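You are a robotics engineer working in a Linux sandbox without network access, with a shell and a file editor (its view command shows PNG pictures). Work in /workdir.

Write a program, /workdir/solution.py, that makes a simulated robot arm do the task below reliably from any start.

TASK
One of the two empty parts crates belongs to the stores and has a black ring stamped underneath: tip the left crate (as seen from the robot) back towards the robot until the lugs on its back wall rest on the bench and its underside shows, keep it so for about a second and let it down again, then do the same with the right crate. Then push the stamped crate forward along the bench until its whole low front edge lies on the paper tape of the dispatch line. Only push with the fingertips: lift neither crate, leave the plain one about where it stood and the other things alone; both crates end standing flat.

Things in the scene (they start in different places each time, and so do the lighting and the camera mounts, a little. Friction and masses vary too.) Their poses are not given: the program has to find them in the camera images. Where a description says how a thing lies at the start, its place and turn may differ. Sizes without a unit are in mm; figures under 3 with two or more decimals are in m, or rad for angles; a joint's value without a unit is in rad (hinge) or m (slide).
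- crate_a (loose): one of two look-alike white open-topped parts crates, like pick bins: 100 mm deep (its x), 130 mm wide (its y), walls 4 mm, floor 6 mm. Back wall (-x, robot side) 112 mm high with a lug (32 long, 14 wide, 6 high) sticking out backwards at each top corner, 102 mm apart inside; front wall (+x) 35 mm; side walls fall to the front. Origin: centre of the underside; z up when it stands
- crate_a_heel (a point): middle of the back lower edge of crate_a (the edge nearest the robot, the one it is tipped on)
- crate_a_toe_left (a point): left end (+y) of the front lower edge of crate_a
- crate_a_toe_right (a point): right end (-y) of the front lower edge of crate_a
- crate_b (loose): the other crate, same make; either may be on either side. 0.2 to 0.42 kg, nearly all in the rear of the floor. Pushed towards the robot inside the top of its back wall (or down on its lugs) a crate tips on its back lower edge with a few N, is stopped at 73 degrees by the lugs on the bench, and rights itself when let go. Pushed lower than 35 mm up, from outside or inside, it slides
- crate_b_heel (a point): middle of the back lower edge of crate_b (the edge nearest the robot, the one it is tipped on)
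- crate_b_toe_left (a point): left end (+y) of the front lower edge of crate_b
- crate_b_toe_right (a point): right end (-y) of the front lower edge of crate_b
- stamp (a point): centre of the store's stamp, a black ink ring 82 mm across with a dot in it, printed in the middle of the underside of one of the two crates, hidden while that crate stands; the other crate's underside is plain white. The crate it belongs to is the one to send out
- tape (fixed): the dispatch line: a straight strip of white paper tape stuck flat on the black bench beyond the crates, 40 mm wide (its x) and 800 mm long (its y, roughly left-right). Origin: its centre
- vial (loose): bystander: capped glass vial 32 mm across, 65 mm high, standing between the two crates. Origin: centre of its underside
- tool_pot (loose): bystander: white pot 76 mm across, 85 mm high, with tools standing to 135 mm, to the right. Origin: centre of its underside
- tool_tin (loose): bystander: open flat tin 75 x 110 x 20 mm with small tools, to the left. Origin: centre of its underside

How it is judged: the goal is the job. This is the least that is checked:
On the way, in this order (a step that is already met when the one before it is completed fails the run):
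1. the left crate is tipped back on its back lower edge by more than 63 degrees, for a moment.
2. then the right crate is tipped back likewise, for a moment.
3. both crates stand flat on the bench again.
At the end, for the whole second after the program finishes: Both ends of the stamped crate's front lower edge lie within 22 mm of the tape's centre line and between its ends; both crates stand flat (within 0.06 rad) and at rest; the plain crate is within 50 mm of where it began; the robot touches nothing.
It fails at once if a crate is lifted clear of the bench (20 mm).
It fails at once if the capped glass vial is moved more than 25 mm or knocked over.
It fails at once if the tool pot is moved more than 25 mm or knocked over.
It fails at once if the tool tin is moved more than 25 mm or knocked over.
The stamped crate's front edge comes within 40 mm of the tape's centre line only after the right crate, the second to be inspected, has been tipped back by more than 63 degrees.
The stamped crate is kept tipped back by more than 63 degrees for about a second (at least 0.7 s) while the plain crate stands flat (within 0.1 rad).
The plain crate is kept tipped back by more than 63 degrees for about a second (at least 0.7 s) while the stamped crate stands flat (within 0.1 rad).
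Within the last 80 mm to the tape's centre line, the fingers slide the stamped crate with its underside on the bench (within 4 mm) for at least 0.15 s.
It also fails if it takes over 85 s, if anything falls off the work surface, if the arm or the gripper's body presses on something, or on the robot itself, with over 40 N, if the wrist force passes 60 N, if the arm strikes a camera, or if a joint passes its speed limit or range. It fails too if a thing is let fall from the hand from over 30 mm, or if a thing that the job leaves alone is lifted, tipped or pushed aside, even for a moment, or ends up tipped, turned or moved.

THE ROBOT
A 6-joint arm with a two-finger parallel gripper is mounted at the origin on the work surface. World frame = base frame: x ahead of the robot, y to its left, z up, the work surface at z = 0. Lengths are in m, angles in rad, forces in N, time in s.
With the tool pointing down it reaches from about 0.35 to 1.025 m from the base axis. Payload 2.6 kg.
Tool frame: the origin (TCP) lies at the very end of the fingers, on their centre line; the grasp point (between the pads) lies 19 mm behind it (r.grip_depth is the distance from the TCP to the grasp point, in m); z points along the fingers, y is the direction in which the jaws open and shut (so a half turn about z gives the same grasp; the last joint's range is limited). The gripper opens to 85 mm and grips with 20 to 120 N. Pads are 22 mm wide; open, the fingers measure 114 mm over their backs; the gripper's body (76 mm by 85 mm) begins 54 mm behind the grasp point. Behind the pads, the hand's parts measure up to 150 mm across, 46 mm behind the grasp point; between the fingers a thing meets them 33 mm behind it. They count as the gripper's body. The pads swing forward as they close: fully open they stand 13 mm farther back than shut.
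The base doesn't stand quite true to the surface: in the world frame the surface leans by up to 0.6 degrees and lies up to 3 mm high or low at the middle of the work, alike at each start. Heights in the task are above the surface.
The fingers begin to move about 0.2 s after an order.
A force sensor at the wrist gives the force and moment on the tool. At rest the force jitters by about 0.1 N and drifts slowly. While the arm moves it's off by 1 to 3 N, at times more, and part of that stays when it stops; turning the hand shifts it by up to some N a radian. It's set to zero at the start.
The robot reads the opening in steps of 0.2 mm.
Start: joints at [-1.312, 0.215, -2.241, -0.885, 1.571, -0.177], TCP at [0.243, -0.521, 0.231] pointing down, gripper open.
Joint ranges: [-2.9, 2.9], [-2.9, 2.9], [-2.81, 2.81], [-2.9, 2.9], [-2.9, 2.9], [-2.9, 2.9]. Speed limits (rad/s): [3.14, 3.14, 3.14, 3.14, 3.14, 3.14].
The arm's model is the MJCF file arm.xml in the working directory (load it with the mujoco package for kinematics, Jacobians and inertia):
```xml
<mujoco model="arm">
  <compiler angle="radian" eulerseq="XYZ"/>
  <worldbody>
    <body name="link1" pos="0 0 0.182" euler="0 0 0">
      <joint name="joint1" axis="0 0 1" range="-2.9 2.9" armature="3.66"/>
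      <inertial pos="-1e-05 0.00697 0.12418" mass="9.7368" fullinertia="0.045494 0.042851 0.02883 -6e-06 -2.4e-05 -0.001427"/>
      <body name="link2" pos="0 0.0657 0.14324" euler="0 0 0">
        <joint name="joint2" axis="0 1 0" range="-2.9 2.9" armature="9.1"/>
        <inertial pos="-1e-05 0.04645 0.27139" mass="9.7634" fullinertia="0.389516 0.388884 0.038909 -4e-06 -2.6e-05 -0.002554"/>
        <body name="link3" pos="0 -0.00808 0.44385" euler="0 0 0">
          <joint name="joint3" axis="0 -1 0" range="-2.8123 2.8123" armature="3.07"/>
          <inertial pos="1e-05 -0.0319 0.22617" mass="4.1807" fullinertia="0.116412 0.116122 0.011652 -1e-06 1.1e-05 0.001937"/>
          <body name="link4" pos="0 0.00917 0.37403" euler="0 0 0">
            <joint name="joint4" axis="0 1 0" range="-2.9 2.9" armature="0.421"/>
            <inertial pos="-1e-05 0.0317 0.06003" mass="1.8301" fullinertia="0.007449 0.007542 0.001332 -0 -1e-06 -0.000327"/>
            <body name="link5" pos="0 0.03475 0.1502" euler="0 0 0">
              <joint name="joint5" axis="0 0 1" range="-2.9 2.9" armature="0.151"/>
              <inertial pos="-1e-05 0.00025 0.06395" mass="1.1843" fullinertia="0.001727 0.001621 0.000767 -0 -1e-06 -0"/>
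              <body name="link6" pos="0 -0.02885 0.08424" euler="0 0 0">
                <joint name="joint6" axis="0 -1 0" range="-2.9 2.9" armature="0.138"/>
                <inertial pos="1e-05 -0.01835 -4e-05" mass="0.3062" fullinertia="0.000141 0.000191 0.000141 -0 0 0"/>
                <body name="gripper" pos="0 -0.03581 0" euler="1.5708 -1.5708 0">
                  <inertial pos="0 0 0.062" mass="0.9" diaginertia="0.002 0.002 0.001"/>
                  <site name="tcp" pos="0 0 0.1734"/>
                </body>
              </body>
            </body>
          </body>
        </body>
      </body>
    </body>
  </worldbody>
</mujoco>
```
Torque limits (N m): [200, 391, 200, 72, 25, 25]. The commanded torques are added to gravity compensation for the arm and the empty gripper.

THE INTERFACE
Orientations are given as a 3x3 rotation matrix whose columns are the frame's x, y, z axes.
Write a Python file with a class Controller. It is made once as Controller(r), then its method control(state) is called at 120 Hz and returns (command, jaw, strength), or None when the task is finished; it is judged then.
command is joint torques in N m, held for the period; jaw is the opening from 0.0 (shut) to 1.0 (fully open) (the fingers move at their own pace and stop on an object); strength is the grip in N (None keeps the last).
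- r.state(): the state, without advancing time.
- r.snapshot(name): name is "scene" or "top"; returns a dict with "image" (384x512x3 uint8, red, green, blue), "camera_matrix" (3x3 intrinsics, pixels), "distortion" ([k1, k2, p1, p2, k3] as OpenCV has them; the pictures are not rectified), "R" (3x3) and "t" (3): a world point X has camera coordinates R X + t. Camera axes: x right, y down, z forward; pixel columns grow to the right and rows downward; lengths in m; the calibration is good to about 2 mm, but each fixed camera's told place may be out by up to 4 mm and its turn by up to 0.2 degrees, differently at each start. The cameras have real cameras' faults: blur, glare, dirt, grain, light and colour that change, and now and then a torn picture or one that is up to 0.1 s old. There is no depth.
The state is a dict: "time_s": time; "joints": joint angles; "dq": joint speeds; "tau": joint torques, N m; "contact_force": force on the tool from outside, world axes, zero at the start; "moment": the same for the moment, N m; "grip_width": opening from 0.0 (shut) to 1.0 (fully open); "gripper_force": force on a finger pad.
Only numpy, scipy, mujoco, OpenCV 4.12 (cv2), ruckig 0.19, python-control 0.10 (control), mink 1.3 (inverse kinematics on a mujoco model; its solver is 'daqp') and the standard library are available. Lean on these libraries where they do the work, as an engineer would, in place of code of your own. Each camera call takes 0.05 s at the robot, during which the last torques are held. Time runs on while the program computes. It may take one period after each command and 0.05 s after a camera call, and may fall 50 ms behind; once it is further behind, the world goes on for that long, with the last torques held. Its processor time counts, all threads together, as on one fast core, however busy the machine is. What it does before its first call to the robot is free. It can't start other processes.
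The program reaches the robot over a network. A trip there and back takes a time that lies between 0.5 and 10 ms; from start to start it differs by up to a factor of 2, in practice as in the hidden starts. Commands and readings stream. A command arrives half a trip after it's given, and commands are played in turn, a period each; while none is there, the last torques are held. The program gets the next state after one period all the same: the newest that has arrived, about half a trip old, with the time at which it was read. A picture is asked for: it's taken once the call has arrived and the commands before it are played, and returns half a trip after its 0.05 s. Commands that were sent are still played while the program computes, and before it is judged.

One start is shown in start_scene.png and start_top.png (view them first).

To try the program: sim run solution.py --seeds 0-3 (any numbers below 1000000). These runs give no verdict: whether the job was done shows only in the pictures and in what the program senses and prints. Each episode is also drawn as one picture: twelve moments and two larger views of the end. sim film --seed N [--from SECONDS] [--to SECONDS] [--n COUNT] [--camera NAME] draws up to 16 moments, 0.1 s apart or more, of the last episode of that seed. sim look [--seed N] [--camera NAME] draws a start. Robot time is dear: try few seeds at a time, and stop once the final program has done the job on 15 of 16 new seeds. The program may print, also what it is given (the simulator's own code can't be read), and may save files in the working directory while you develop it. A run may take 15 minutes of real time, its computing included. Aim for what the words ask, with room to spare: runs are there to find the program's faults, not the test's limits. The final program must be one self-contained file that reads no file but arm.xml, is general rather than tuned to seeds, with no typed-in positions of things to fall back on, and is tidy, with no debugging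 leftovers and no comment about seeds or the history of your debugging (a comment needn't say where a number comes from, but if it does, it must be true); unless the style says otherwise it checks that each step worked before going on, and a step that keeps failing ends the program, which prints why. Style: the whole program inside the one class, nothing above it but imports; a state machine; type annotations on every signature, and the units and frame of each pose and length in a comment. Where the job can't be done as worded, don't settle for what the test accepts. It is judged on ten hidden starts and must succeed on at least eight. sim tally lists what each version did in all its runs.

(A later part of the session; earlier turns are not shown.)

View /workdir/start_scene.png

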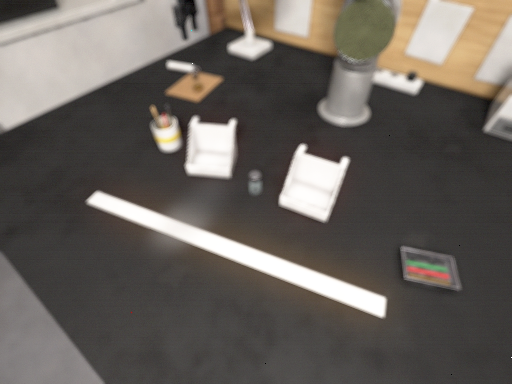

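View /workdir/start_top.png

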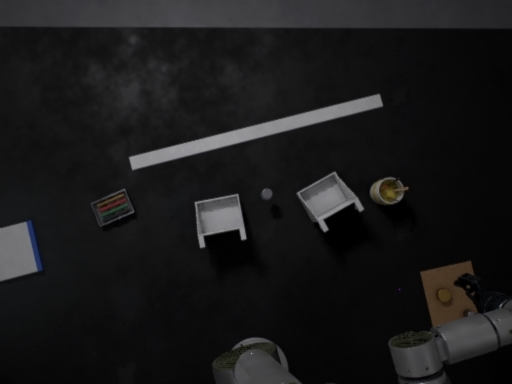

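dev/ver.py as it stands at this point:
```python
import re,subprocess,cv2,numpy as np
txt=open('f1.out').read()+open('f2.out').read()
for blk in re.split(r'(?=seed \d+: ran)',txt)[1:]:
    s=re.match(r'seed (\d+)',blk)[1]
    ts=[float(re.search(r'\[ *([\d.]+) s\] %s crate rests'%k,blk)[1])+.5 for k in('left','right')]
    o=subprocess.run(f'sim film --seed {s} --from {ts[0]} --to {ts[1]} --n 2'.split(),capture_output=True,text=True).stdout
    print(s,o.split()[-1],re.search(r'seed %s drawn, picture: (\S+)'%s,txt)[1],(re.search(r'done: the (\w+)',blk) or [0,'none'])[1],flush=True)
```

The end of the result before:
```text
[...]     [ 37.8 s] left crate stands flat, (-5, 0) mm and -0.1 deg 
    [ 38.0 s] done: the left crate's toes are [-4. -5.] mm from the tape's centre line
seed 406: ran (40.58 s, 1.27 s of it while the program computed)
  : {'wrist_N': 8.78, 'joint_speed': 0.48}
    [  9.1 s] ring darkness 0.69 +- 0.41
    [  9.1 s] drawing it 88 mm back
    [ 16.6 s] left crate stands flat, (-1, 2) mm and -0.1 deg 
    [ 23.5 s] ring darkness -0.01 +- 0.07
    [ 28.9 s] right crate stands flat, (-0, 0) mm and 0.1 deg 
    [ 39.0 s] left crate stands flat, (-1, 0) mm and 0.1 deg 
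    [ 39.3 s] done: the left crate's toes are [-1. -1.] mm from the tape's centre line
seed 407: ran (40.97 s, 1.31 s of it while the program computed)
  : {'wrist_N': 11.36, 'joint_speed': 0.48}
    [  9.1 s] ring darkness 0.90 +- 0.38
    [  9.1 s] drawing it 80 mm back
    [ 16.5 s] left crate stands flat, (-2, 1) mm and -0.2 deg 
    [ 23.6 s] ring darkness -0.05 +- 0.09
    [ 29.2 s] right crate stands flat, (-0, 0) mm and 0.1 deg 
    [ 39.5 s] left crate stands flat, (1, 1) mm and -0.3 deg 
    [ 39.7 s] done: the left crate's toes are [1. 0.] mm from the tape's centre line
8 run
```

```bash
cd /workdir && md5sum solution.py && sim run solution.py --seeds 408-415 > dev/f2.out 2>&1; cat dev/f2.out
```

```bash
cd /workdir && cat dev/f1.out; ls
```

```text
0fbd6e1eddc0f50cb8d8dc0453105f46  solution.py
seed 408: ran (70.43 s, 1.38 s of it while the program computed)
  peaks (forces smoothed over 0.04 s; joint_speed as a share of its limit): {'wrist_N': 11.2, 'joint_speed': 0.48}
  printed:
    [  1.3 s] found tape [ 0.718 -0.01   0.173], right [ 0.489 -0.076  0.766], left [0.531 0.133 0.608], vial [0.411 0.081 0.   ], pot [ 0.519 -0.399  0.   ], tin [ 0.474  0.432 -0.45 ]
    [ 11.9 s] left crate stands flat, (-16, -0) mm and -13.7 deg from where it was expected
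    [ 18.1 s] left crate rests on its lugs at 73 deg
    [ 19.1 s] ring darkness -0.04 +- 0.09
    [ 24.9 s] left crate stands flat, (-0, 0) mm and 0.3 deg from where it was expected
    [ 31.0 s] right crate rests on its lugs at 75 deg
    [ 32.0 s] ring darkness 1.04 +- 0.14
    [ 37.5 s] right crate stands flat, (-0, 0) mm and 0.1 deg from where it was expected
    [ 49.2 s] right crate stands flat, (-2, -1) mm and 0.5 deg from where it was expected
    [ 59.7 s] left crate stands flat, (-8, 3) mm and 7.7 deg from where it was expected
    [ 69.0 s] left crate stands flat, (-1, -0) mm and -0.0 deg from where it was expected
    [ 69.1 s] done: the right crate's toes are [-3. -2.] mm from the tape's centre line
seed 409: ran (41.5 s, 0.94 s of it while the program computed)
  peaks (forces smoothed over 0.04 s; joint_speed as a share of its limit): {'wrist_N': 9.72, 'joint_speed': 0.48}
  printed:
    [  1.4 s] found tape [ 0.705 -0.005  0.298], right [ 0.507 -0.104  0.841], left [0.598 0.19  0.473], vial [ 0.597 -0.012  0.   ], pot [ 0.537 -0.411  0.   ], tin [ 0.456  0.414 -0.05 ]
    [  7.8 s] left crate rests on its lugs at 74 deg
    [  8.9 s] ring darkness -0.02 +- 0.24
    [ 14.7 s] left crate stands flat, (0, -0) mm and -0.0 deg from where it was expected
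    [ 20.7 s] right crate rests on its lugs at 75 deg
    [ 21.8 s] ring darkness 0.70 +- 0.17
    [ 21.8 s] drawing it 8 mm back
    [ 27.7 s] right crate stands flat, (-0, 1) mm and -0.1 deg from where it was expected
    [ 40.0 s] right crate stands flat, (-2, 2) mm and 0.2 deg from where it was expected
    [ 40.2 s] done: the right crate's toes are [-2. -2.] mm from the tape's centre line
seed 410: ran (43.53 s, 1.28 s of it while the program computed)
  peaks (forces smoothed over 0.04 s; joint_speed as a share of its limit): {'wrist_N': 9.79, 'joint_speed': 0.48}
  printed:
    [  1.3 s] found tape [0.712 0.019 0.235], right [ 0.548 -0.089  0.84 ], left [0.441 0.317 0.939], vial [ 0.465 -0.009  0.   ], pot [ 0.474 -0.375  0.   ], tin [0.528 0.435 0.05 ]
    [  8.4 s] left crate rests on its lugs at 74 deg
    [  9.4 s] ring darkness 0.65 +- 2.10
    [  9.4 s] drawing it 32 mm back
    [ 16.1 s] left crate stands flat, (0, 1) mm and -0.4 deg from where it was expected
    [ 22.2 s] right crate rests on its lugs at 75 deg
    [ 23.2 s] ring darkness -0.05 +- 0.09
    [ 28.7 s] right crate stands flat, (-0, -0) mm and -0.2 deg from where it was expected
    [ 42.1 s] left crate stands flat, (-1, -1) mm and -0.6 deg from where it was expected
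    [ 42.2 s] done: the left crate's toes are [-0. -1.] mm from the tape's centre line
seed 411: ran (47.13 s, 1.07 s of it while the program computed)
  peaks (forces smoothed over 0.04 s; joint_speed as a share of its limit): {'wrist_N': 9.13, 'joint_speed': 0.48}
  printed:
    [  1.3 s] found tape [0.696 0.018 0.279], right [ 0.599 -0.201  0.781], left [0.575 0.161 0.624], vial [ 0.591 -0.018  0.   ], pot [ 0.48  -0.393  0.   ], tin [0.483 0.423 0.25 ]
    [  7.7 s] left crate rests on its lugs at 74 deg
    [  8.8 s] ring darkness -0.21 +- 0.33
    [ 14.5 s] left crate stands flat, (-0, 0) mm and -0.0 deg from where it was expected
    [ 22.9 s] right crate stands flat, (-2, -1) mm and -0.3 deg from where it was expected
    [ 29.1 s] right crate rests on its lugs at 75 deg
    [ 30.1 s] ring darkness 0.86 +- 0.15
    [ 35.7 s] right crate stands flat, (-1, 0) mm and -0.3 deg from where it was expected
    [ 45.6 s] right crate stands flat, (-5, -0) mm and 0.5 deg from where it was expected
    [ 45.8 s] done: the right crate's toes are [-6. -5.] mm from the tape's centre line
seed 412: ran (40.38 s, 0.96 s of it while the program computed)
  peaks (forces smoothed over 0.04 s; joint_speed as a share of its limit): {'wrist_N': 11.26, 'joint_speed': 0.48}
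  printed:
    [  1.3 s] found tape [0.719 0.001 0.184], right [ 0.505 -0.201  0.474], left [0.414 0.234 0.865], vial [ 0.579 -0.018  0.   ], pot [ 0.453 -0.384  0.   ], tin [ 0.486  0.378 -0.45 ]
    [  7.8 s] left crate rests on its lugs at 74 deg
    [  8.9 s] ring darkness -0.00 +- 0.19
    [ 14.8 s] left crate stands flat, (-0, 0) mm and -0.0 deg from where it was expected
    [ 20.7 s] right crate rests on its lugs at 75 deg
    [ 21.7 s] ring darkness 0.67 +- 0.12
    [ 27.1 s] right crate stands flat, (-0, -0) mm and -0.1 deg from where it was expected
    [ 38.9 s] right crate stands flat, (-4, 0) mm and 0.1 deg from where it was expected
    [ 39.1 s] done: the right crate's toes are [-4. -4.] mm from the tape's centre line
seed 413: ran (39.58 s, 1.07 s of it while the program computed)
  peaks (forces smoothed over 0.04 s; joint_speed as a share of its limit): {'wrist_N': 11.25, 'joint_speed': 0.48}
  printed:
    [  1.4 s] found tape [ 0.701 -0.001  0.179], right [ 0.543 -0.178  0.604], left [0.444 0.199 0.89 ], vial [0.582 0.018 0.   ], pot [ 0.486 -0.36   0.   ], tin [ 0.537  0.375 -0.35 ]
    [  8.1 s] left crate rests on its lugs at 74 deg
    [  9.1 s] ring darkness 0.08 +- 0.31
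    [ 15.0 s] left crate stands flat, (-0, -0) mm and -0.3 deg from where it was expected
    [ 21.0 s] right crate rests on its lugs at 75 deg
    [ 22.0 s] ring darkness 0.91 +- 0.25
    [ 27.5 s] right crate stands flat, (-0, -0) mm and -0.2 deg from where it was expected
    [ 38.1 s] right crate stands flat, (4, 0) mm and -0.3 deg from where it was expected
    [ 38.3 s] done: the right crate's toes are [4. 3.] mm from the tape's centre line
seed 414: ran (40.32 s, 1.32 s of it while the program computed)
  peaks (forces smoothed over 0.04 s; joint_speed as a share of its limit): {'wrist_N': 10.34, 'joint_speed': 0.48}
  printed:
    [  1.3 s] found tape [0.715 0.001 0.246], right [ 0.542 -0.126  0.552], left [0.468 0.14  0.494], vial [0.615 0.009 0.   ], pot [ 0.552 -0.396  0.   ], tin [ 0.498  0.381 -0.65 ]
    [  8.0 s] left crate rests on its lugs at 74 deg
    [  9.0 s] ring darkness 0.92 +- 0.18
    [ 14.8 s] left crate stands flat, (-0, -0) mm and -0.1 deg from where it was expected
    [ 20.9 s] right crate rests on its lugs at 75 deg
    [ 21.9 s] ring darkness -0.05 +- 0.10
    [ 27.3 s] right crate stands flat, (-0, 0) mm and -0.1 deg from where it was expected
    [ 38.9 s] left crate stands flat, (3, -0) mm and -0.3 deg from where it was expected
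    [ 39.0 s] done: the left crate's toes are [3. 2.] mm from the tape's centre line
seed 415: ran (41.44 s, 1.28 s of it while the program computed)
  peaks (forces smoothed over 0.04 s; joint_speed as a share of its limit): {'wrist_N': 12.17, 'joint_speed': 0.48}
  printed:
    [  1.4 s] found tape [0.728 0.01  0.252], right [ 0.514 -0.227  0.7  ], left [0.484 0.087 0.335], vial [ 0.504 -0.024  0.   ], pot [ 0.549 -0.387  0.   ], tin [0.498 0.357 0.15 ]
    [  8.2 s] left crate rests on its lugs at 74 deg
    [  9.2 s] ring darkness -0.10 +- 0.13
    [ 14.9 s] left crate stands flat, (-0, 0) mm and 0.2 deg from where it was expected
    [ 21.1 s] right crate rests on its lugs at 75 deg
    [ 22.1 s] ring darkness 1.16 +- 0.20
    [ 27.7 s] right crate stands flat, (-0, -0) mm and -0.2 deg from where it was expected
    [ 40.0 s] right crate stands flat, (-1, 1) mm and 0.5 deg from where it was expected
    [ 40.1 s] done: the right crate's toes are [-1.  0.] mm from the tape's centre line
seed 408 drawn, picture: /workdir/pics/film_94_408.png
seed 409 drawn, picture: /workdir/pics/film_94_409.png
seed 410 drawn, picture: /workdir/pics/film_94_410.png
seed 411 drawn, picture: /workdir/pics/film_94_411.png
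seed 412 drawn, picture: /workdir/pics/film_94_412.png
seed 413 drawn, picture: /workdir/pics/film_94_413.png
seed 414 drawn, picture: /workdir/pics/film_94_414.png
seed 415 drawn, picture: /workdir/pics/film_94_415.png
8 run
```

```text
seed 400: ran (39.48 s, 0.83 s of it while the program computed)
  peaks (forces smoothed over 0.04 s; joint_speed as a share of its limit): {'wrist_N': 10.56, 'joint_speed': 0.48}
  printed:
    [  1.4 s] found tape [0.704 0.007 0.226], right [ 0.614 -0.066  0.688], left [0.552 0.178 0.699], vial [ 0.465 -0.012  0.   ], pot [ 0.543 -0.405  0.   ], tin [ 0.471  0.447 -0.05 ]
    [  7.9 s] left crate rests on its lugs at 74 deg
    [  8.9 s] ring darkness 0.78 +- 0.36
    [  8.9 s] drawing it 16 mm back
    [ 15.2 s] left crate stands flat, (-0, 1) mm and -0.1 deg from where it was expected
    [ 21.3 s] right crate rests on its lugs at 75 deg
    [ 22.4 s] ring darkness -0.01 +- 0.34
    [ 27.9 s] right crate stands flat, (-0, 0) mm and -0.0 deg from where it was expected
    [ 38.0 s] left crate stands flat, (3, 1) mm and 0.5 deg from where it was expected
    [ 38.2 s] done: the left crate's toes are [2. 4.] mm from the tape's centre line
seed 401: ran (41.37 s, 0.9 s of it while the program computed)
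  peaks (forces smoothed over 0.04 s; joint_speed as a share of its limit): {'wrist_N': 10.36, 'joint_speed': 0.48}
  printed:
    [  1.4 s] found tape [ 0.723 -0.004  0.299], right [ 0.538 -0.179  0.859], left [0.46  0.285 0.891], vial [0.612 0.015 0.   ], pot [ 0.495 -0.429  0.   ], tin [ 0.54   0.438 -0.05 ]
    [  8.0 s] left crate rests on its lugs at 74 deg
    [  9.0 s] ring darkness 0.48 +- 0.53
    [ 15.0 s] left crate stands flat, (-1, -0) mm and -0.3 deg from where it was expected
    [ 21.1 s] right crate rests on its lugs at 75 deg
    [ 22.2 s] ring darkness 0.03 +- 0.16
    [ 27.8 s] right crate stands flat, (-0, 0) mm and 0.1 deg from where it was expected
    [ 39.9 s] left crate stands flat, (1, -1) mm and -0.5 deg from where it was expected
    [ 40.1 s] done: the left crate's toes are [ 6. -4.] mm from the tape's centre line
seed 402: ran (41.01 s, 0.88 s of it while the program computed)
  peaks (forces smoothed over 0.04 s; joint_speed as a share of its limit): {'wrist_N': 9.6, 'joint_speed': 0.48}
  printed:
    [  1.3 s] found tape [0.702 0.015 0.213], right [ 0.478 -0.223  0.685], left [0.434 0.218 0.817], vial [0.606 0.006 0.   ], pot [ 0.57  -0.438  0.   ], tin [0.495 0.417 0.45 ]
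    [  7.7 s] left crate rests on its lugs at 73 deg
    [  8.7 s] ring darkness 0.22 +- 0.40
    [ 14.5 s] left crate stands flat, (-0, -0) mm and -0.6 deg from where it was expected
    [ 20.6 s] right crate rests on its lugs at 75 deg
    [ 21.7 s] ring darkness 1.06 +- 0.22
    [ 27.2 s] right crate stands flat, (-0, -0) mm and -0.0 deg from where it was expected
    [ 39.5 s] right crate stands flat, (-4, 1) mm and 0.2 deg from where it was expected
    [ 39.7 s] done: the right crate's toes are [-5. -4.] mm from the tape's centre line
seed 403: ran (40.61 s, 0.82 s of it while the program computed)
  peaks (forces smoothed over 0.04 s; joint_speed as a share of its limit): {'wrist_N': 9.62, 'joint_speed': 0.48}
  printed:
    [  1.4 s] found tape [0.702 0.016 0.301], right [ 0.564 -0.088  0.867], left [0.572 0.214 0.848], vial [0.612 0.009 0.   ], pot [ 0.486 -0.369  0.   ], tin [0.492 0.393 0.05 ]
    [  7.8 s] left crate rests on its lugs at 74 deg
    [  8.9 s] ring darkness 0.31 +- 0.67
    [  8.9 s] drawing it 80 mm back
    [ 16.2 s] left crate stands flat, (-2, 1) mm and -0.1 deg from where it was expected
    [ 22.2 s] right crate rests on its lugs at 75 deg
    [ 23.3 s] ring darkness -0.25 +- 0.21
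    [ 28.8 s] right crate stands flat, (-0, 0) mm and -0.0 deg from where it was expected
    [ 39.1 s] left crate stands flat, (1, 0) mm and -0.4 deg from where it was expected
    [ 39.3 s] done: the left crate's toes are [1. 0.] mm from the tape's centre line
seed 404: ran (40.03 s, 0.91 s of it while the program computed)
  peaks (forces smoothed over 0.04 s; joint_speed as a share of its limit): {'wrist_N': 9.6, 'joint_speed': 0.48}
  printed:
    [  1.3 s] found tape [0.707 0.001 0.251], right [ 0.492 -0.171  0.708], left [0.619 0.2   0.442], vial [0.537 0.018 0.   ], pot [ 0.531 -0.429  0.   ], tin [ 0.504  0.411 -0.05 ]
    [  7.9 s] left crate rests on its lugs at 74 deg
    [  8.9 s] ring darkness 1.10 +- 0.61
    [  8.9 s] drawing it 80 mm back
    [ 16.2 s] left crate stands flat, (-0, 2) mm and 1.1 deg from where it was expected
    [ 22.3 s] right crate rests on its lugs at 75 deg
    [ 23.4 s] ring darkness 0.06 +- 0.16
    [ 28.8 s] right crate stands flat, (-0, -0) mm and -0.0 deg from where it was expected
    [ 38.6 s] left crate stands flat, (1, 0) mm and -0.2 deg from where it was expected
    [ 38.7 s] done: the left crate's toes are [1. 1.] mm from the tape's centre line
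seed 405: ran (39.27 s, 0.88 s of it while the program computed)
  peaks (forces smoothed over 0.04 s; joint_speed as a share of its limit): {'wrist_N': 8.53, 'joint_speed': 0.48}
  printed:
    [  1.3 s] found tape [ 0.729 -0.015  0.303], right [ 0.585 -0.093  0.982], left [0.536 0.241 0.73 ], vial [0.516 0.024 0.   ], pot [ 0.504 -0.423  0.   ], tin [0.462 0.42  0.05 ]
    [  7.7 s] left crate rests on its lugs at 73 deg
    [  8.7 s] ring darkness 0.92 +- 0.65
    [  8.7 s] drawing it 16 mm back
    [ 15.1 s] left crate stands flat, (2, 1) mm and 0.5 deg from where it was expected
    [ 21.1 s] right crate rests on its lugs at 74 deg
    [ 22.1 s] ring darkness 0.18 +- 0.17
    [ 27.6 s] right crate stands flat, (-0, 0) mm and -0.1 deg from where it was expected
    [ 37.8 s] left crate stands flat, (-5, 0) mm and -0.1 deg from where it was expected
    [ 38.0 s] done: the left crate's toes are [-4. -5.] mm from the tape's centre line
seed 406: ran (40.58 s, 1.27 s of it while the program computed)
  peaks (forces smoothed over 0.04 s; joint_speed as a share of its limit): {'wrist_N': 8.78, 'joint_speed': 0.48}
  printed:
    [  1.3 s] found tape [ 0.697 -0.016  0.244], right [ 0.478 -0.129  0.604], left [0.588 0.186 0.794], vial [0.558 0.018 0.   ], pot [ 0.54  -0.405  0.   ], tin [0.48  0.402 0.45 ]
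    [  8.1 s] left crate rests on its lugs at 74 deg
    [  9.1 s] ring darkness 0.69 +- 0.41
    [  9.1 s] drawing it 88 mm back
    [ 16.6 s] left crate stands flat, (-1, 2) mm and -0.1 deg from where it was expected
    [ 22.5 s] right crate rests on its lugs at 75 deg
    [ 23.5 s] ring darkness -0.01 +- 0.07
    [ 28.9 s] right crate stands flat, (-0, 0) mm and 0.1 deg from where it was expected
    [ 39.0 s] left crate stands flat, (-1, 0) mm and 0.1 deg from where it was expected
    [ 39.3 s] done: the left crate's toes are [-1. -1.] mm from the tape's centre line
seed 407: ran (40.97 s, 1.31 s of it while the program computed)
  peaks (forces smoothed over 0.04 s; joint_speed as a share of its limit): {'wrist_N': 11.36, 'joint_speed': 0.48}
  printed:
    [  1.3 s] found tape [ 0.702 -0.01   0.244], right [ 0.493 -0.105  0.945], left [0.585 0.227 0.688], vial [ 0.591 -0.009  0.   ], pot [ 0.522 -0.396  0.   ], tin [ 0.471  0.423 -0.05 ]
    [  8.1 s] left crate rests on its lugs at 74 deg
    [  9.1 s] ring darkness 0.90 +- 0.38
    [  9.1 s] drawing it 80 mm back
    [ 16.5 s] left crate stands flat, (-2, 1) mm and -0.2 deg from where it was expected
    [ 22.6 s] right crate rests on its lugs at 75 deg
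    [ 23.6 s] ring darkness -0.05 +- 0.09
    [ 29.2 s] right crate stands flat, (-0, 0) mm and 0.1 deg from where it was expected
    [ 39.5 s] left crate stands flat, (1, 1) mm and -0.3 deg from where it was expected
    [ 39.7 s] done: the left crate's toes are [1. 0.] mm from the tape's centre line
seed 400 drawn, picture: /workdir/pics/film_86_400.png
seed 401 drawn, picture: /workdir/pics/film_86_401.png
seed 402 drawn, picture: /workdir/pics/film_86_402.png
seed 403 drawn, picture: /workdir/pics/film_86_403.png
seed 404 drawn, picture: /workdir/pics/film_86_404.png
seed 405 drawn, picture: /workdir/pics/film_86_405.png
seed 406 drawn, picture: /workdir/pics/film_86_406.png
seed 407 drawn, picture: /workdir/pics/film_86_407.png
8 run
arm.xml
data
dev
dev.py
pics
solution.py
start_scene.png
start_top.png
```

```bash
cd /workdir && cat > dev/verify.py <<'E'
import re,subprocess,cv2,numpy as np,sys
txt=open('dev/f1.out').read()+open('dev/f2.out').read()
blocks=re.split(r'(?m)^seed (\d+): ran \(([\d.]+) s',txt)
rows=[];tops=[]
for i in range(1,len(blocks),3):
    s=int(blocks[i]);end=float(blocks[i+1]);b=blocks[i+2]
    f=lambda n:np.array(re.search(n+r' \[([^\]]+)\]',b).group(1).split(),float)
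    tape=f('found tape');sent=re.search(r'done: the (\w+)',b).group(1);c=f(sent)
    n=np.array([np.cos(tape[2]),np.sin(tape[2])]);Rm=np.array([[np.cos(c[2]),-np.sin(c[2])],[np.sin(c[2]),np.cos(c[2])]])
    d=[(c[:2]+Rm@[.05,y]-tape[:2])@n*1000 for y in(.065,-.065)]
    print(s,sent,np.round(d))
    tl=float(re.search(r'\[ *([\d.]+) s\] left crate rests',b).group(1));tr=float(re.search(r'\[ *([\d.]+) s\] right crate rests',b).group(1))
    o=subprocess.run(f'sim film --seed {s} --from {tl+.5} --to {tr+.5} --n 2',shell=True,capture_output=True,text=True).stdout
    A=cv2.imread(re.search(r'(/workdir/\S+png)',o).group(1))
    if i==1:print(A.shape)
    R=np.hstack([A[90:300,250:500],A[90:300,750:1000]]).copy()
    cv2.putText(R,f'{s} sent {sent}',(5,15),0,.5,(0,255,255),1);rows.append(R)
    o=subprocess.run(f'sim film --seed {s} --from 0 --to {end-.1} --n 2 --camera top',shell=True,capture_output=True,text=True).stdout
    A=cv2.imread(re.search(r'(/workdir/\S+png)',o).group(1))
    a=cv2.cvtColor(A[80:330,80:560],cv2.COLOR_BGR2GRAY);e=cv2.cvtColor(A[80:330,680:1160],cv2.COLOR_BGR2GRAY)
    T=np.dstack([e,e,a]).copy();cv2.putText(T,f'{s} sent {sent}',(5,15),0,.5,(0,255,255),1);tops.append(T)
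for k in(0,1):
    cv2.imwrite(f'dev/v_ring{k}.png',np.vstack([np.hstack(rows[8*k+j:8*k+j+2]) for j in range(0,8,2)]))
    cv2.imwrite(f'dev/v_top{k}.png',np.vstack([np.hstack(tops[8*k+j:8*k+j+2]) for j in range(0,8,2)]))
E
python dev/verify.py; sim tally | tail -4
```

```text
400 left [-95. -36.]
(450, 1200, 3)
401 left [-161.  -88.]
402 right [-254. -195.]
403 left [-57.  11.]
404 left [ 1. 26.]
405 left [-89. -35.]
406 left [-48.  20.]
407 left [-39.  17.]
408 right [-232. -159.]
409 right [-209. -142.]
410 left [-198. -114.]
411 right [-141.  -78.]
412 right [-218. -181.]
413 right [-168. -115.]
414 left [-173. -141.]
415 right [-249. -193.]
version 11, solution.py: 11 runs, on seeds 206,208,215,300-307; peak wrist force 13 N, highest fall 0 mm, largest shift of a thing to be left alone 114 mm
version 12, dev.py: 1 runs, on seeds 300; peak wrist force 9 N, highest fall 0 mm, largest shift of a thing to be left alone 38 mm
version 13, dev.py: 4 runs, on seeds 3,300,302,306; peak wrist force 10 N, highest fall 0 mm, largest shift of a thing to be left alone 10 mm
version 14, solution.py as it stands: 16 runs, on seeds 400-415; peak wrist force 12 N, highest fall 0 mm, largest shift of a thing to be left alone 12 mm
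```

View /workdir/dev/v_ring0.png

View /workdir/dev/v_ring1.png

View /workdir/dev/v_top0.png

View /workdir/dev/v_top1.png

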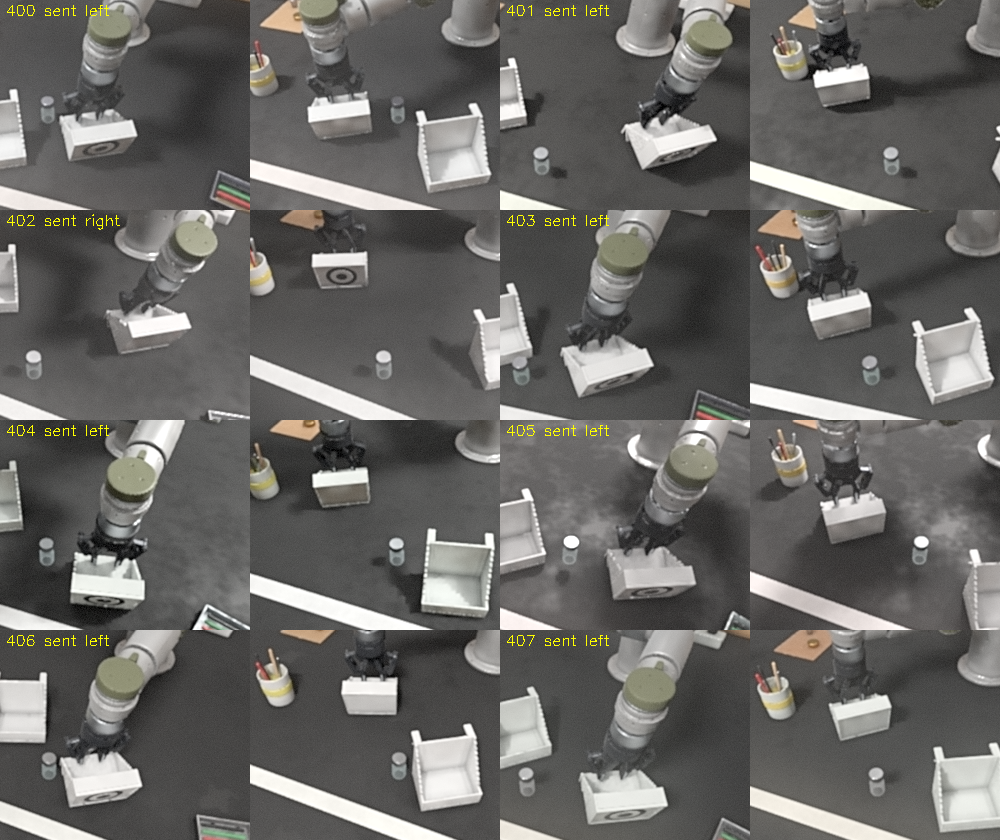

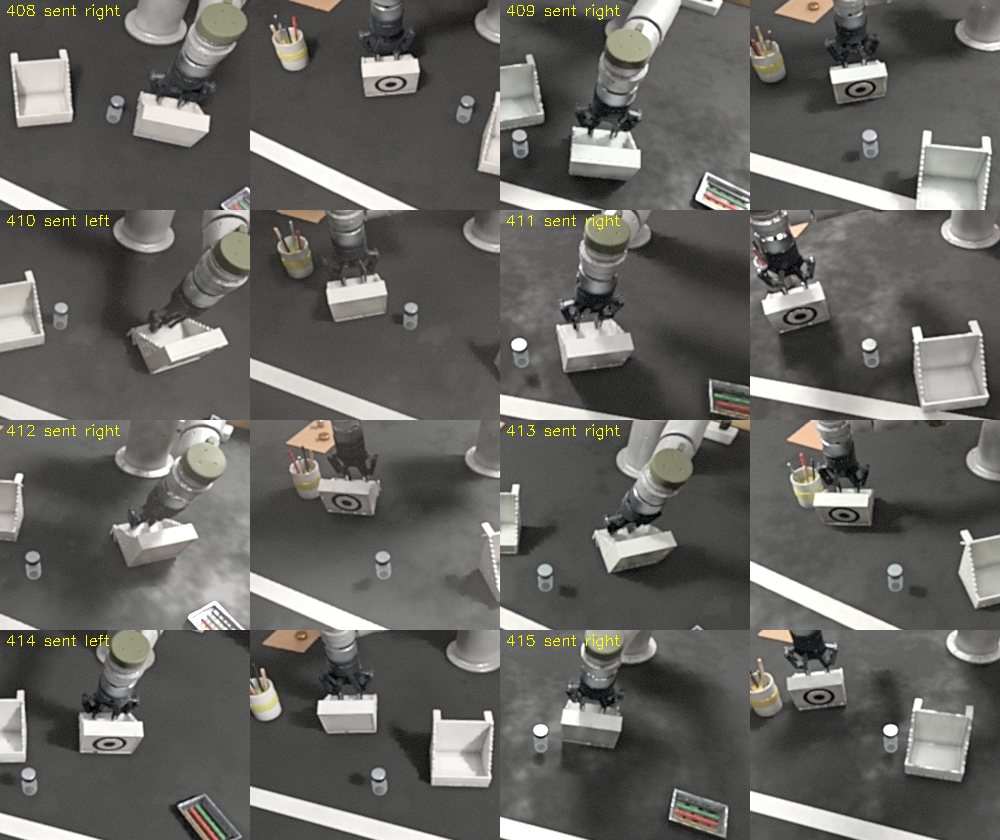

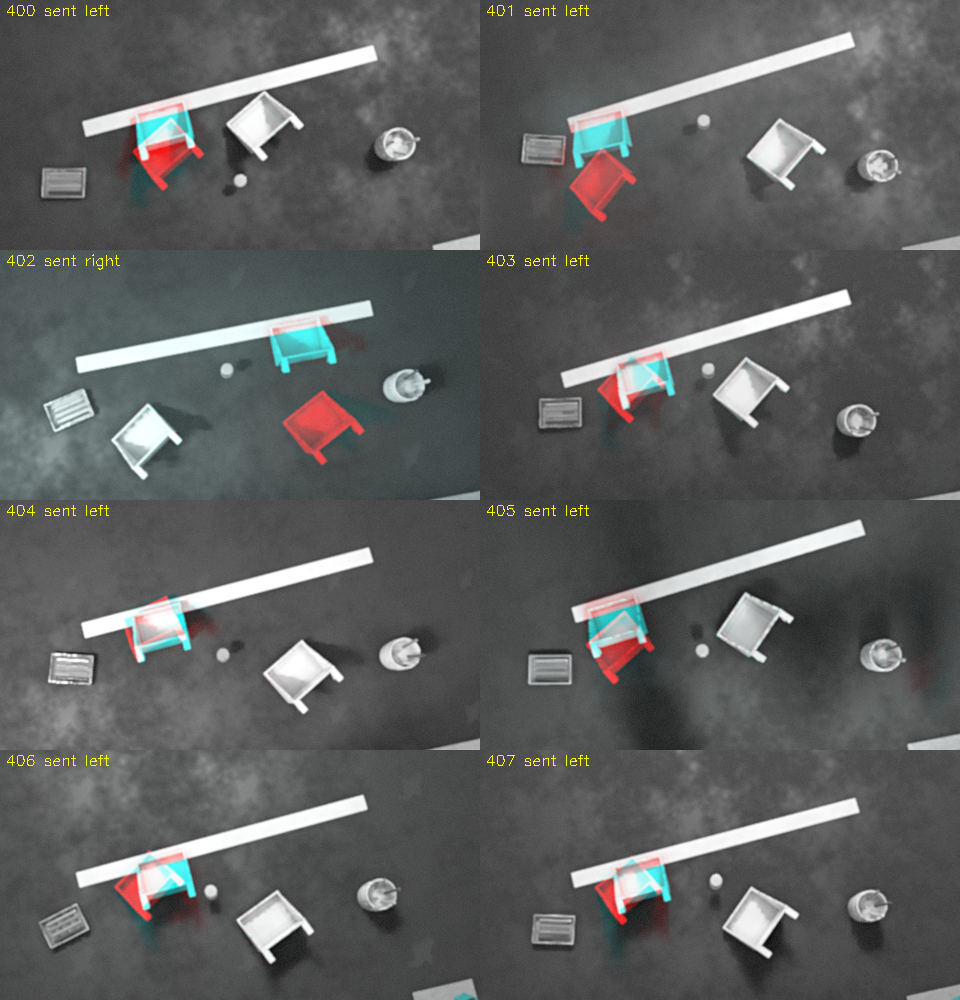

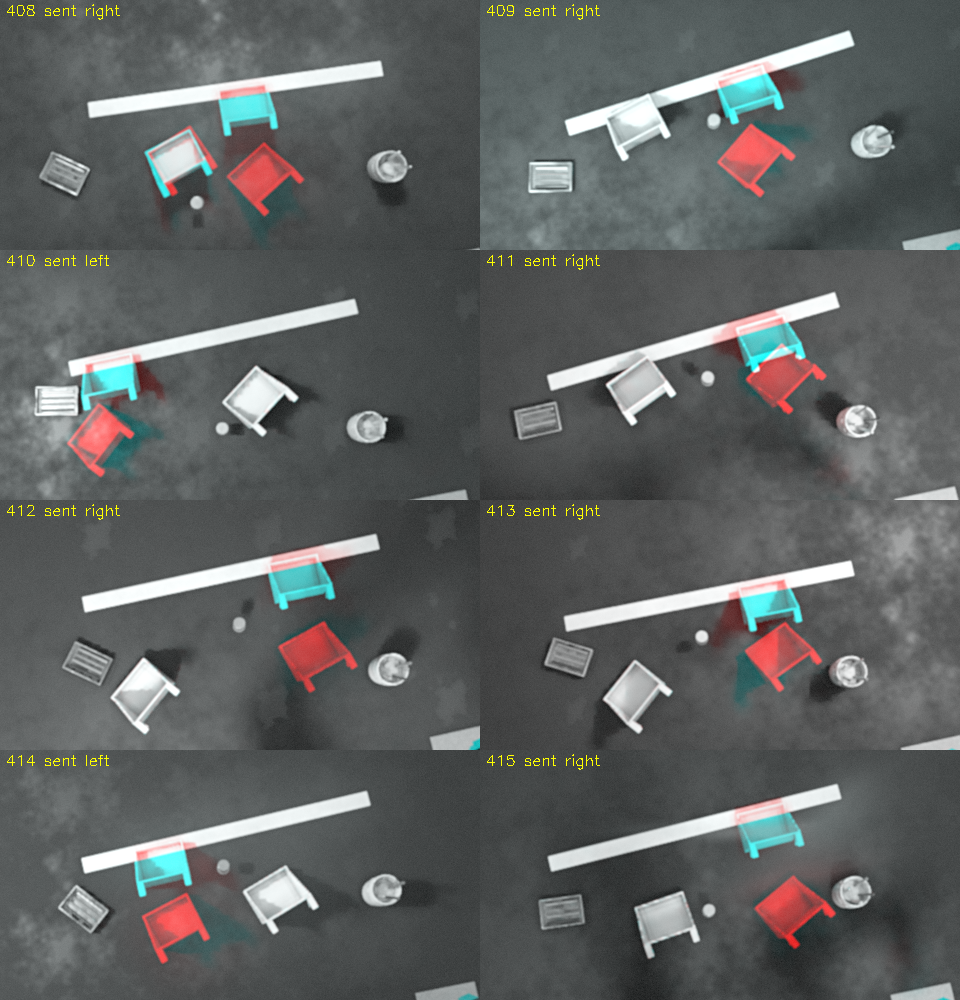

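```bash
cd /workdir && cat > dev/v2.py <<'E'
import re,subprocess,cv2,numpy as np
rows=[]
for s,end in((401,41.2),(410,43.4)):
    o=subprocess.run(f'sim film --seed {s} --from 0 --to {end} --n 2 --camera top',shell=True,capture_output=True,text=True).stdout
    A=cv2.imread(re.search(r'(/workdir/\S+png)',o).group(1))
    rows.append(cv2.resize(np.hstack([A[160:280,100:240],A[160:280,700:840]]),None,fx=4,fy=4,interpolation=cv2.INTER_CUBIC))
cv2.imwrite('dev/v2.png',np.vstack(rows))
E
python dev/v2.py; grep -n "TAPE_\|0\.4\b" solution.py | head -20
```

View /workdir/dev/v2.png

View /workdir/pics/film_94_408.png

```text
54:    TAPE_HALF = (0.020, 0.400)
55:    TAPE = (np.array(list(product((-0.02, 0.02), (-0.4, 0.4), (0.0,)))),)
67:    CAMERA_WEIGHT = {"top": 1.0, "scene": 0.4}
245:            if (np.abs(toes[:, :2]) > [self.ON_TAPE, self.TAPE_HALF[1] - 0.008]).any():
684:        to_end = self.TAPE_HALF[1] - self.HALF_WIDTH - np.abs(self.relative(tape, last[:, -1])[:, 1])
829:        scores = self.search(views, self.rectangle(self.TAPE_HALF, 0.0, (2, 16)), np.arange(-0.5, 0.6, 0.02))
```

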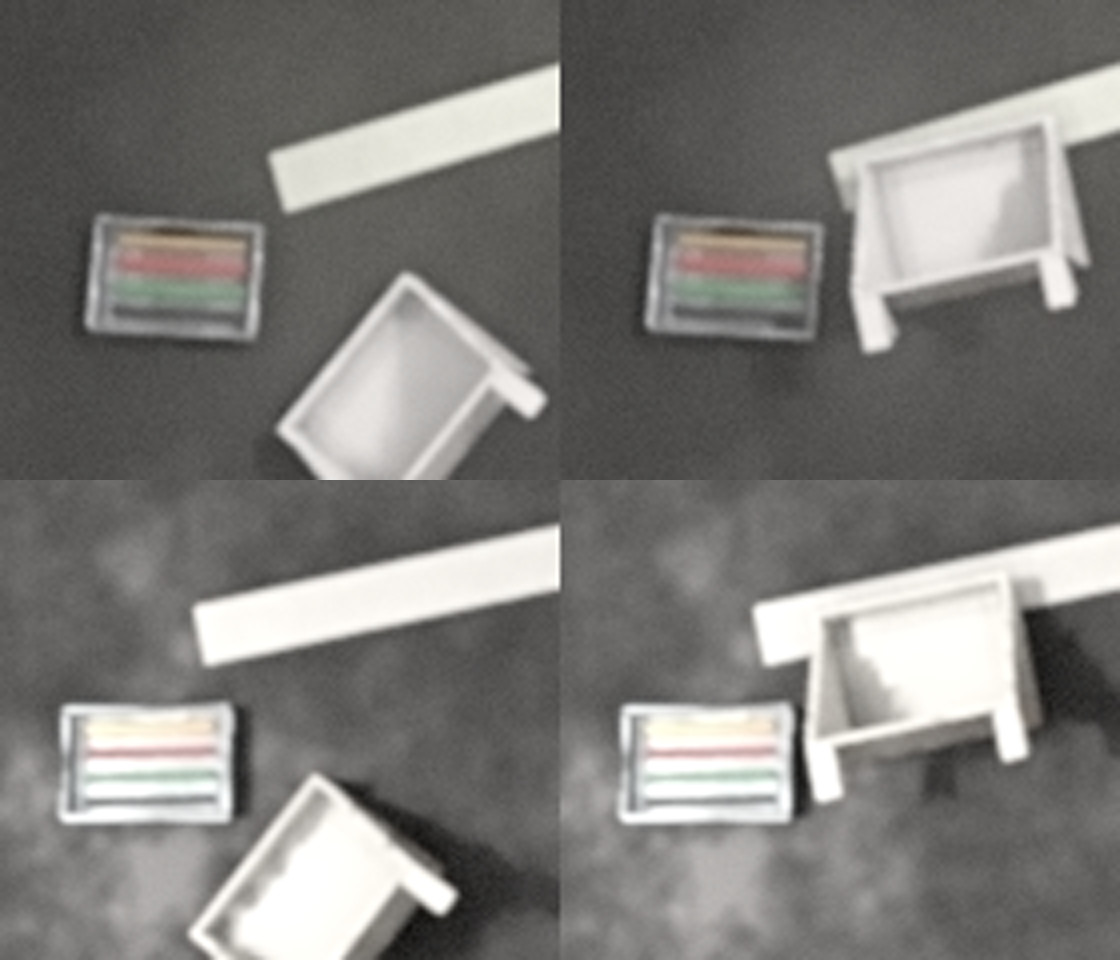

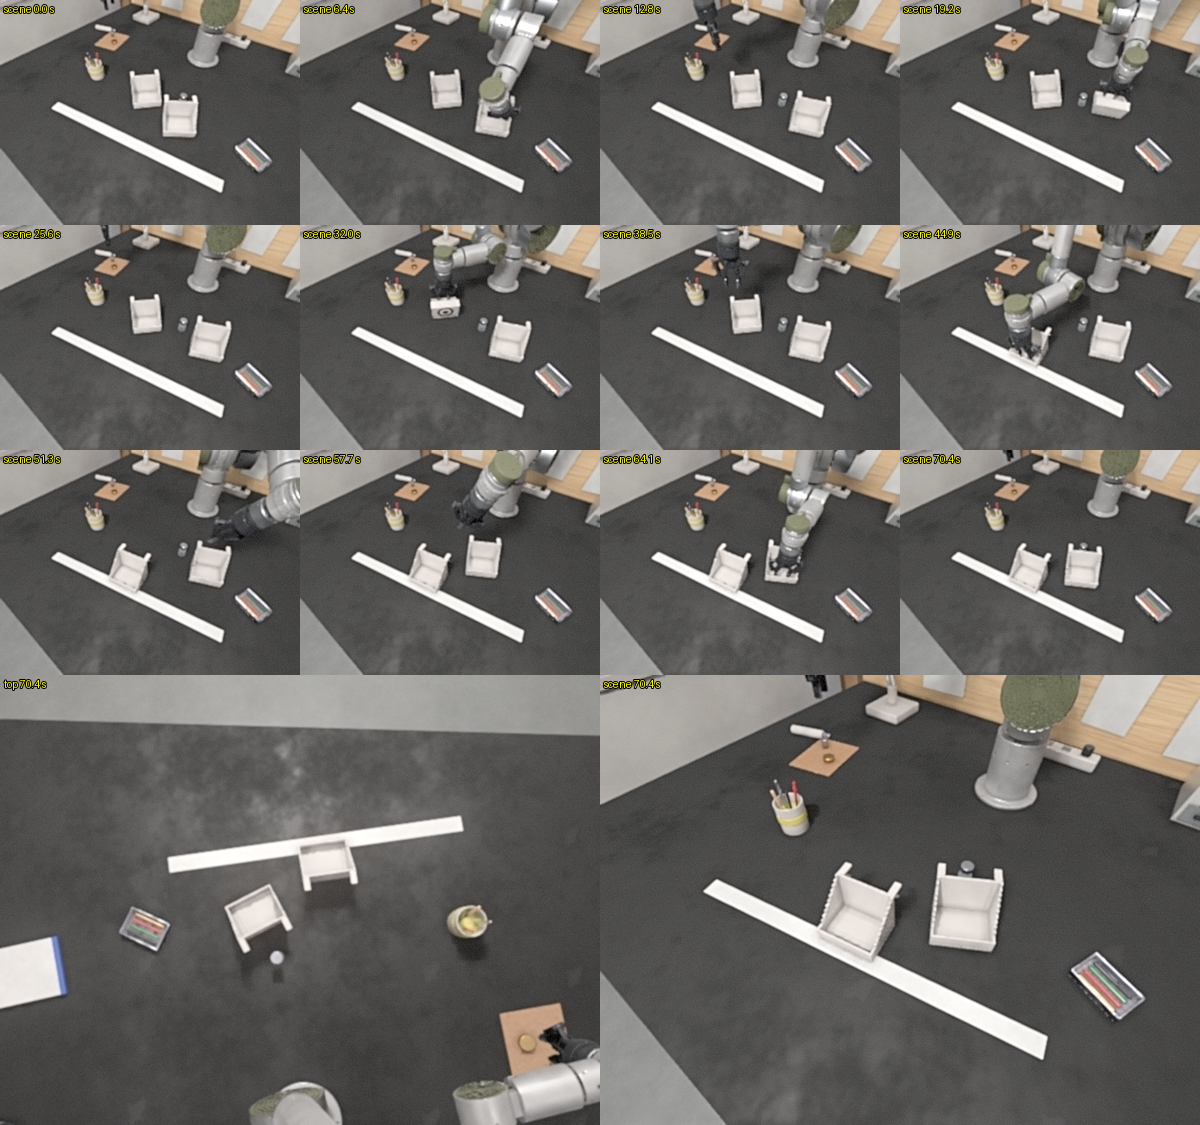

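```bash
cd /workdir && ls -ld data && rm -f dev.py && [ -L data ] && rm data; rm -rf __pycache__; ls; md5sum solution.py; wc -l solution.py; grep -nE "^[^ #]" solution.py; grep -niE "seed|debug|open\(|imwrite|np\.save" solution.py; sim tally
```

```text
lrwxrwxrwx 1 agent agent 8 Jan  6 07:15 data -> dev/data
arm.xml
dev
pics
solution.py
start_scene.png
start_top.png
0fbd6e1eddc0f50cb8d8dc0453105f46  solution.py
968 solution.py
1:from collections.abc import Generator, Sequence
2:from itertools import product
3:from typing import Any
5:import cv2
6:import mink
7:import mujoco
8:import numpy as np
9:import ruckig
10:from scipy.interpolate import CubicSpline
11:from scipy.optimize import least_squares
12:from scipy.spatial.transform import Rotation
15:class Controller:
424:    def inverse_kinematics(self, hand: np.ndarray, seed: np.ndarray | None = None) -> np.ndarray:
425:        """Joint angles for a hand pose, on the same branch as the start unless seeded."""
428:        if seed is None:
430:            seed = np.r_[bearing, self.home[1:5], bearing - hand[3]]
431:        self.config.update(seed)
versions 1-2: 13 runs
version 3, dev.py: 2 runs, on seeds 1,3; peak wrist force 10 N, highest fall 0 mm, largest shift of a thing to be left alone 1 mm
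version 4, dev.py: 4 runs, on seeds 3-4,7,11; peak wrist force 14 N, highest fall 0 mm, largest shift of a thing to be left alone 2 mm
version 5, dev.py: 6 runs, on seeds 20-25; peak wrist force 10 N, highest fall 0 mm, largest shift of a thing to be left alone 1 mm
version 6, dev.py: 2 runs, on seeds 10,20; peak wrist force 10 N, highest fall 0 mm, largest shift of a thing to be left alone 0 mm
version 7, dev_swap.py: 1 runs, on seeds 3; peak wrist force 8 N, highest fall 0 mm, largest shift of a thing to be left alone 29 mm
version 8, solution.py: 16 runs, on seeds 100-115; peak wrist force 12 N, highest fall 0 mm, largest shift of a thing to be left alone 69 mm
version 9, dev.py: 2 runs, on seeds 110-111; peak wrist force 10 N, highest fall 0 mm, largest shift of a thing to be left alone 4 mm
version 10, solution.py: 16 runs, on seeds 200-215; peak wrist force 12 N, highest fall 0 mm, largest shift of a thing to be left alone 12 mm
version 11, solution.py: 11 runs, on seeds 206,208,215,300-307; peak wrist force 13 N, highest fall 0 mm, largest shift of a thing to be left alone 114 mm
version 12, dev.py: 1 runs, on seeds 300; peak wrist force 9 N, highest fall 0 mm, largest shift of a thing to be left alone 38 mm
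version 13, dev.py: 4 runs, on seeds 3,300,302,306; peak wrist force 10 N, highest fall 0 mm, largest shift of a thing to be left alone 10 mm
version 14, solution.py as it stands: 16 runs, on seeds 400-415; peak wrist force 12 N, highest fall 0 mm, largest shift of a thing to be left alone 12 mm
```

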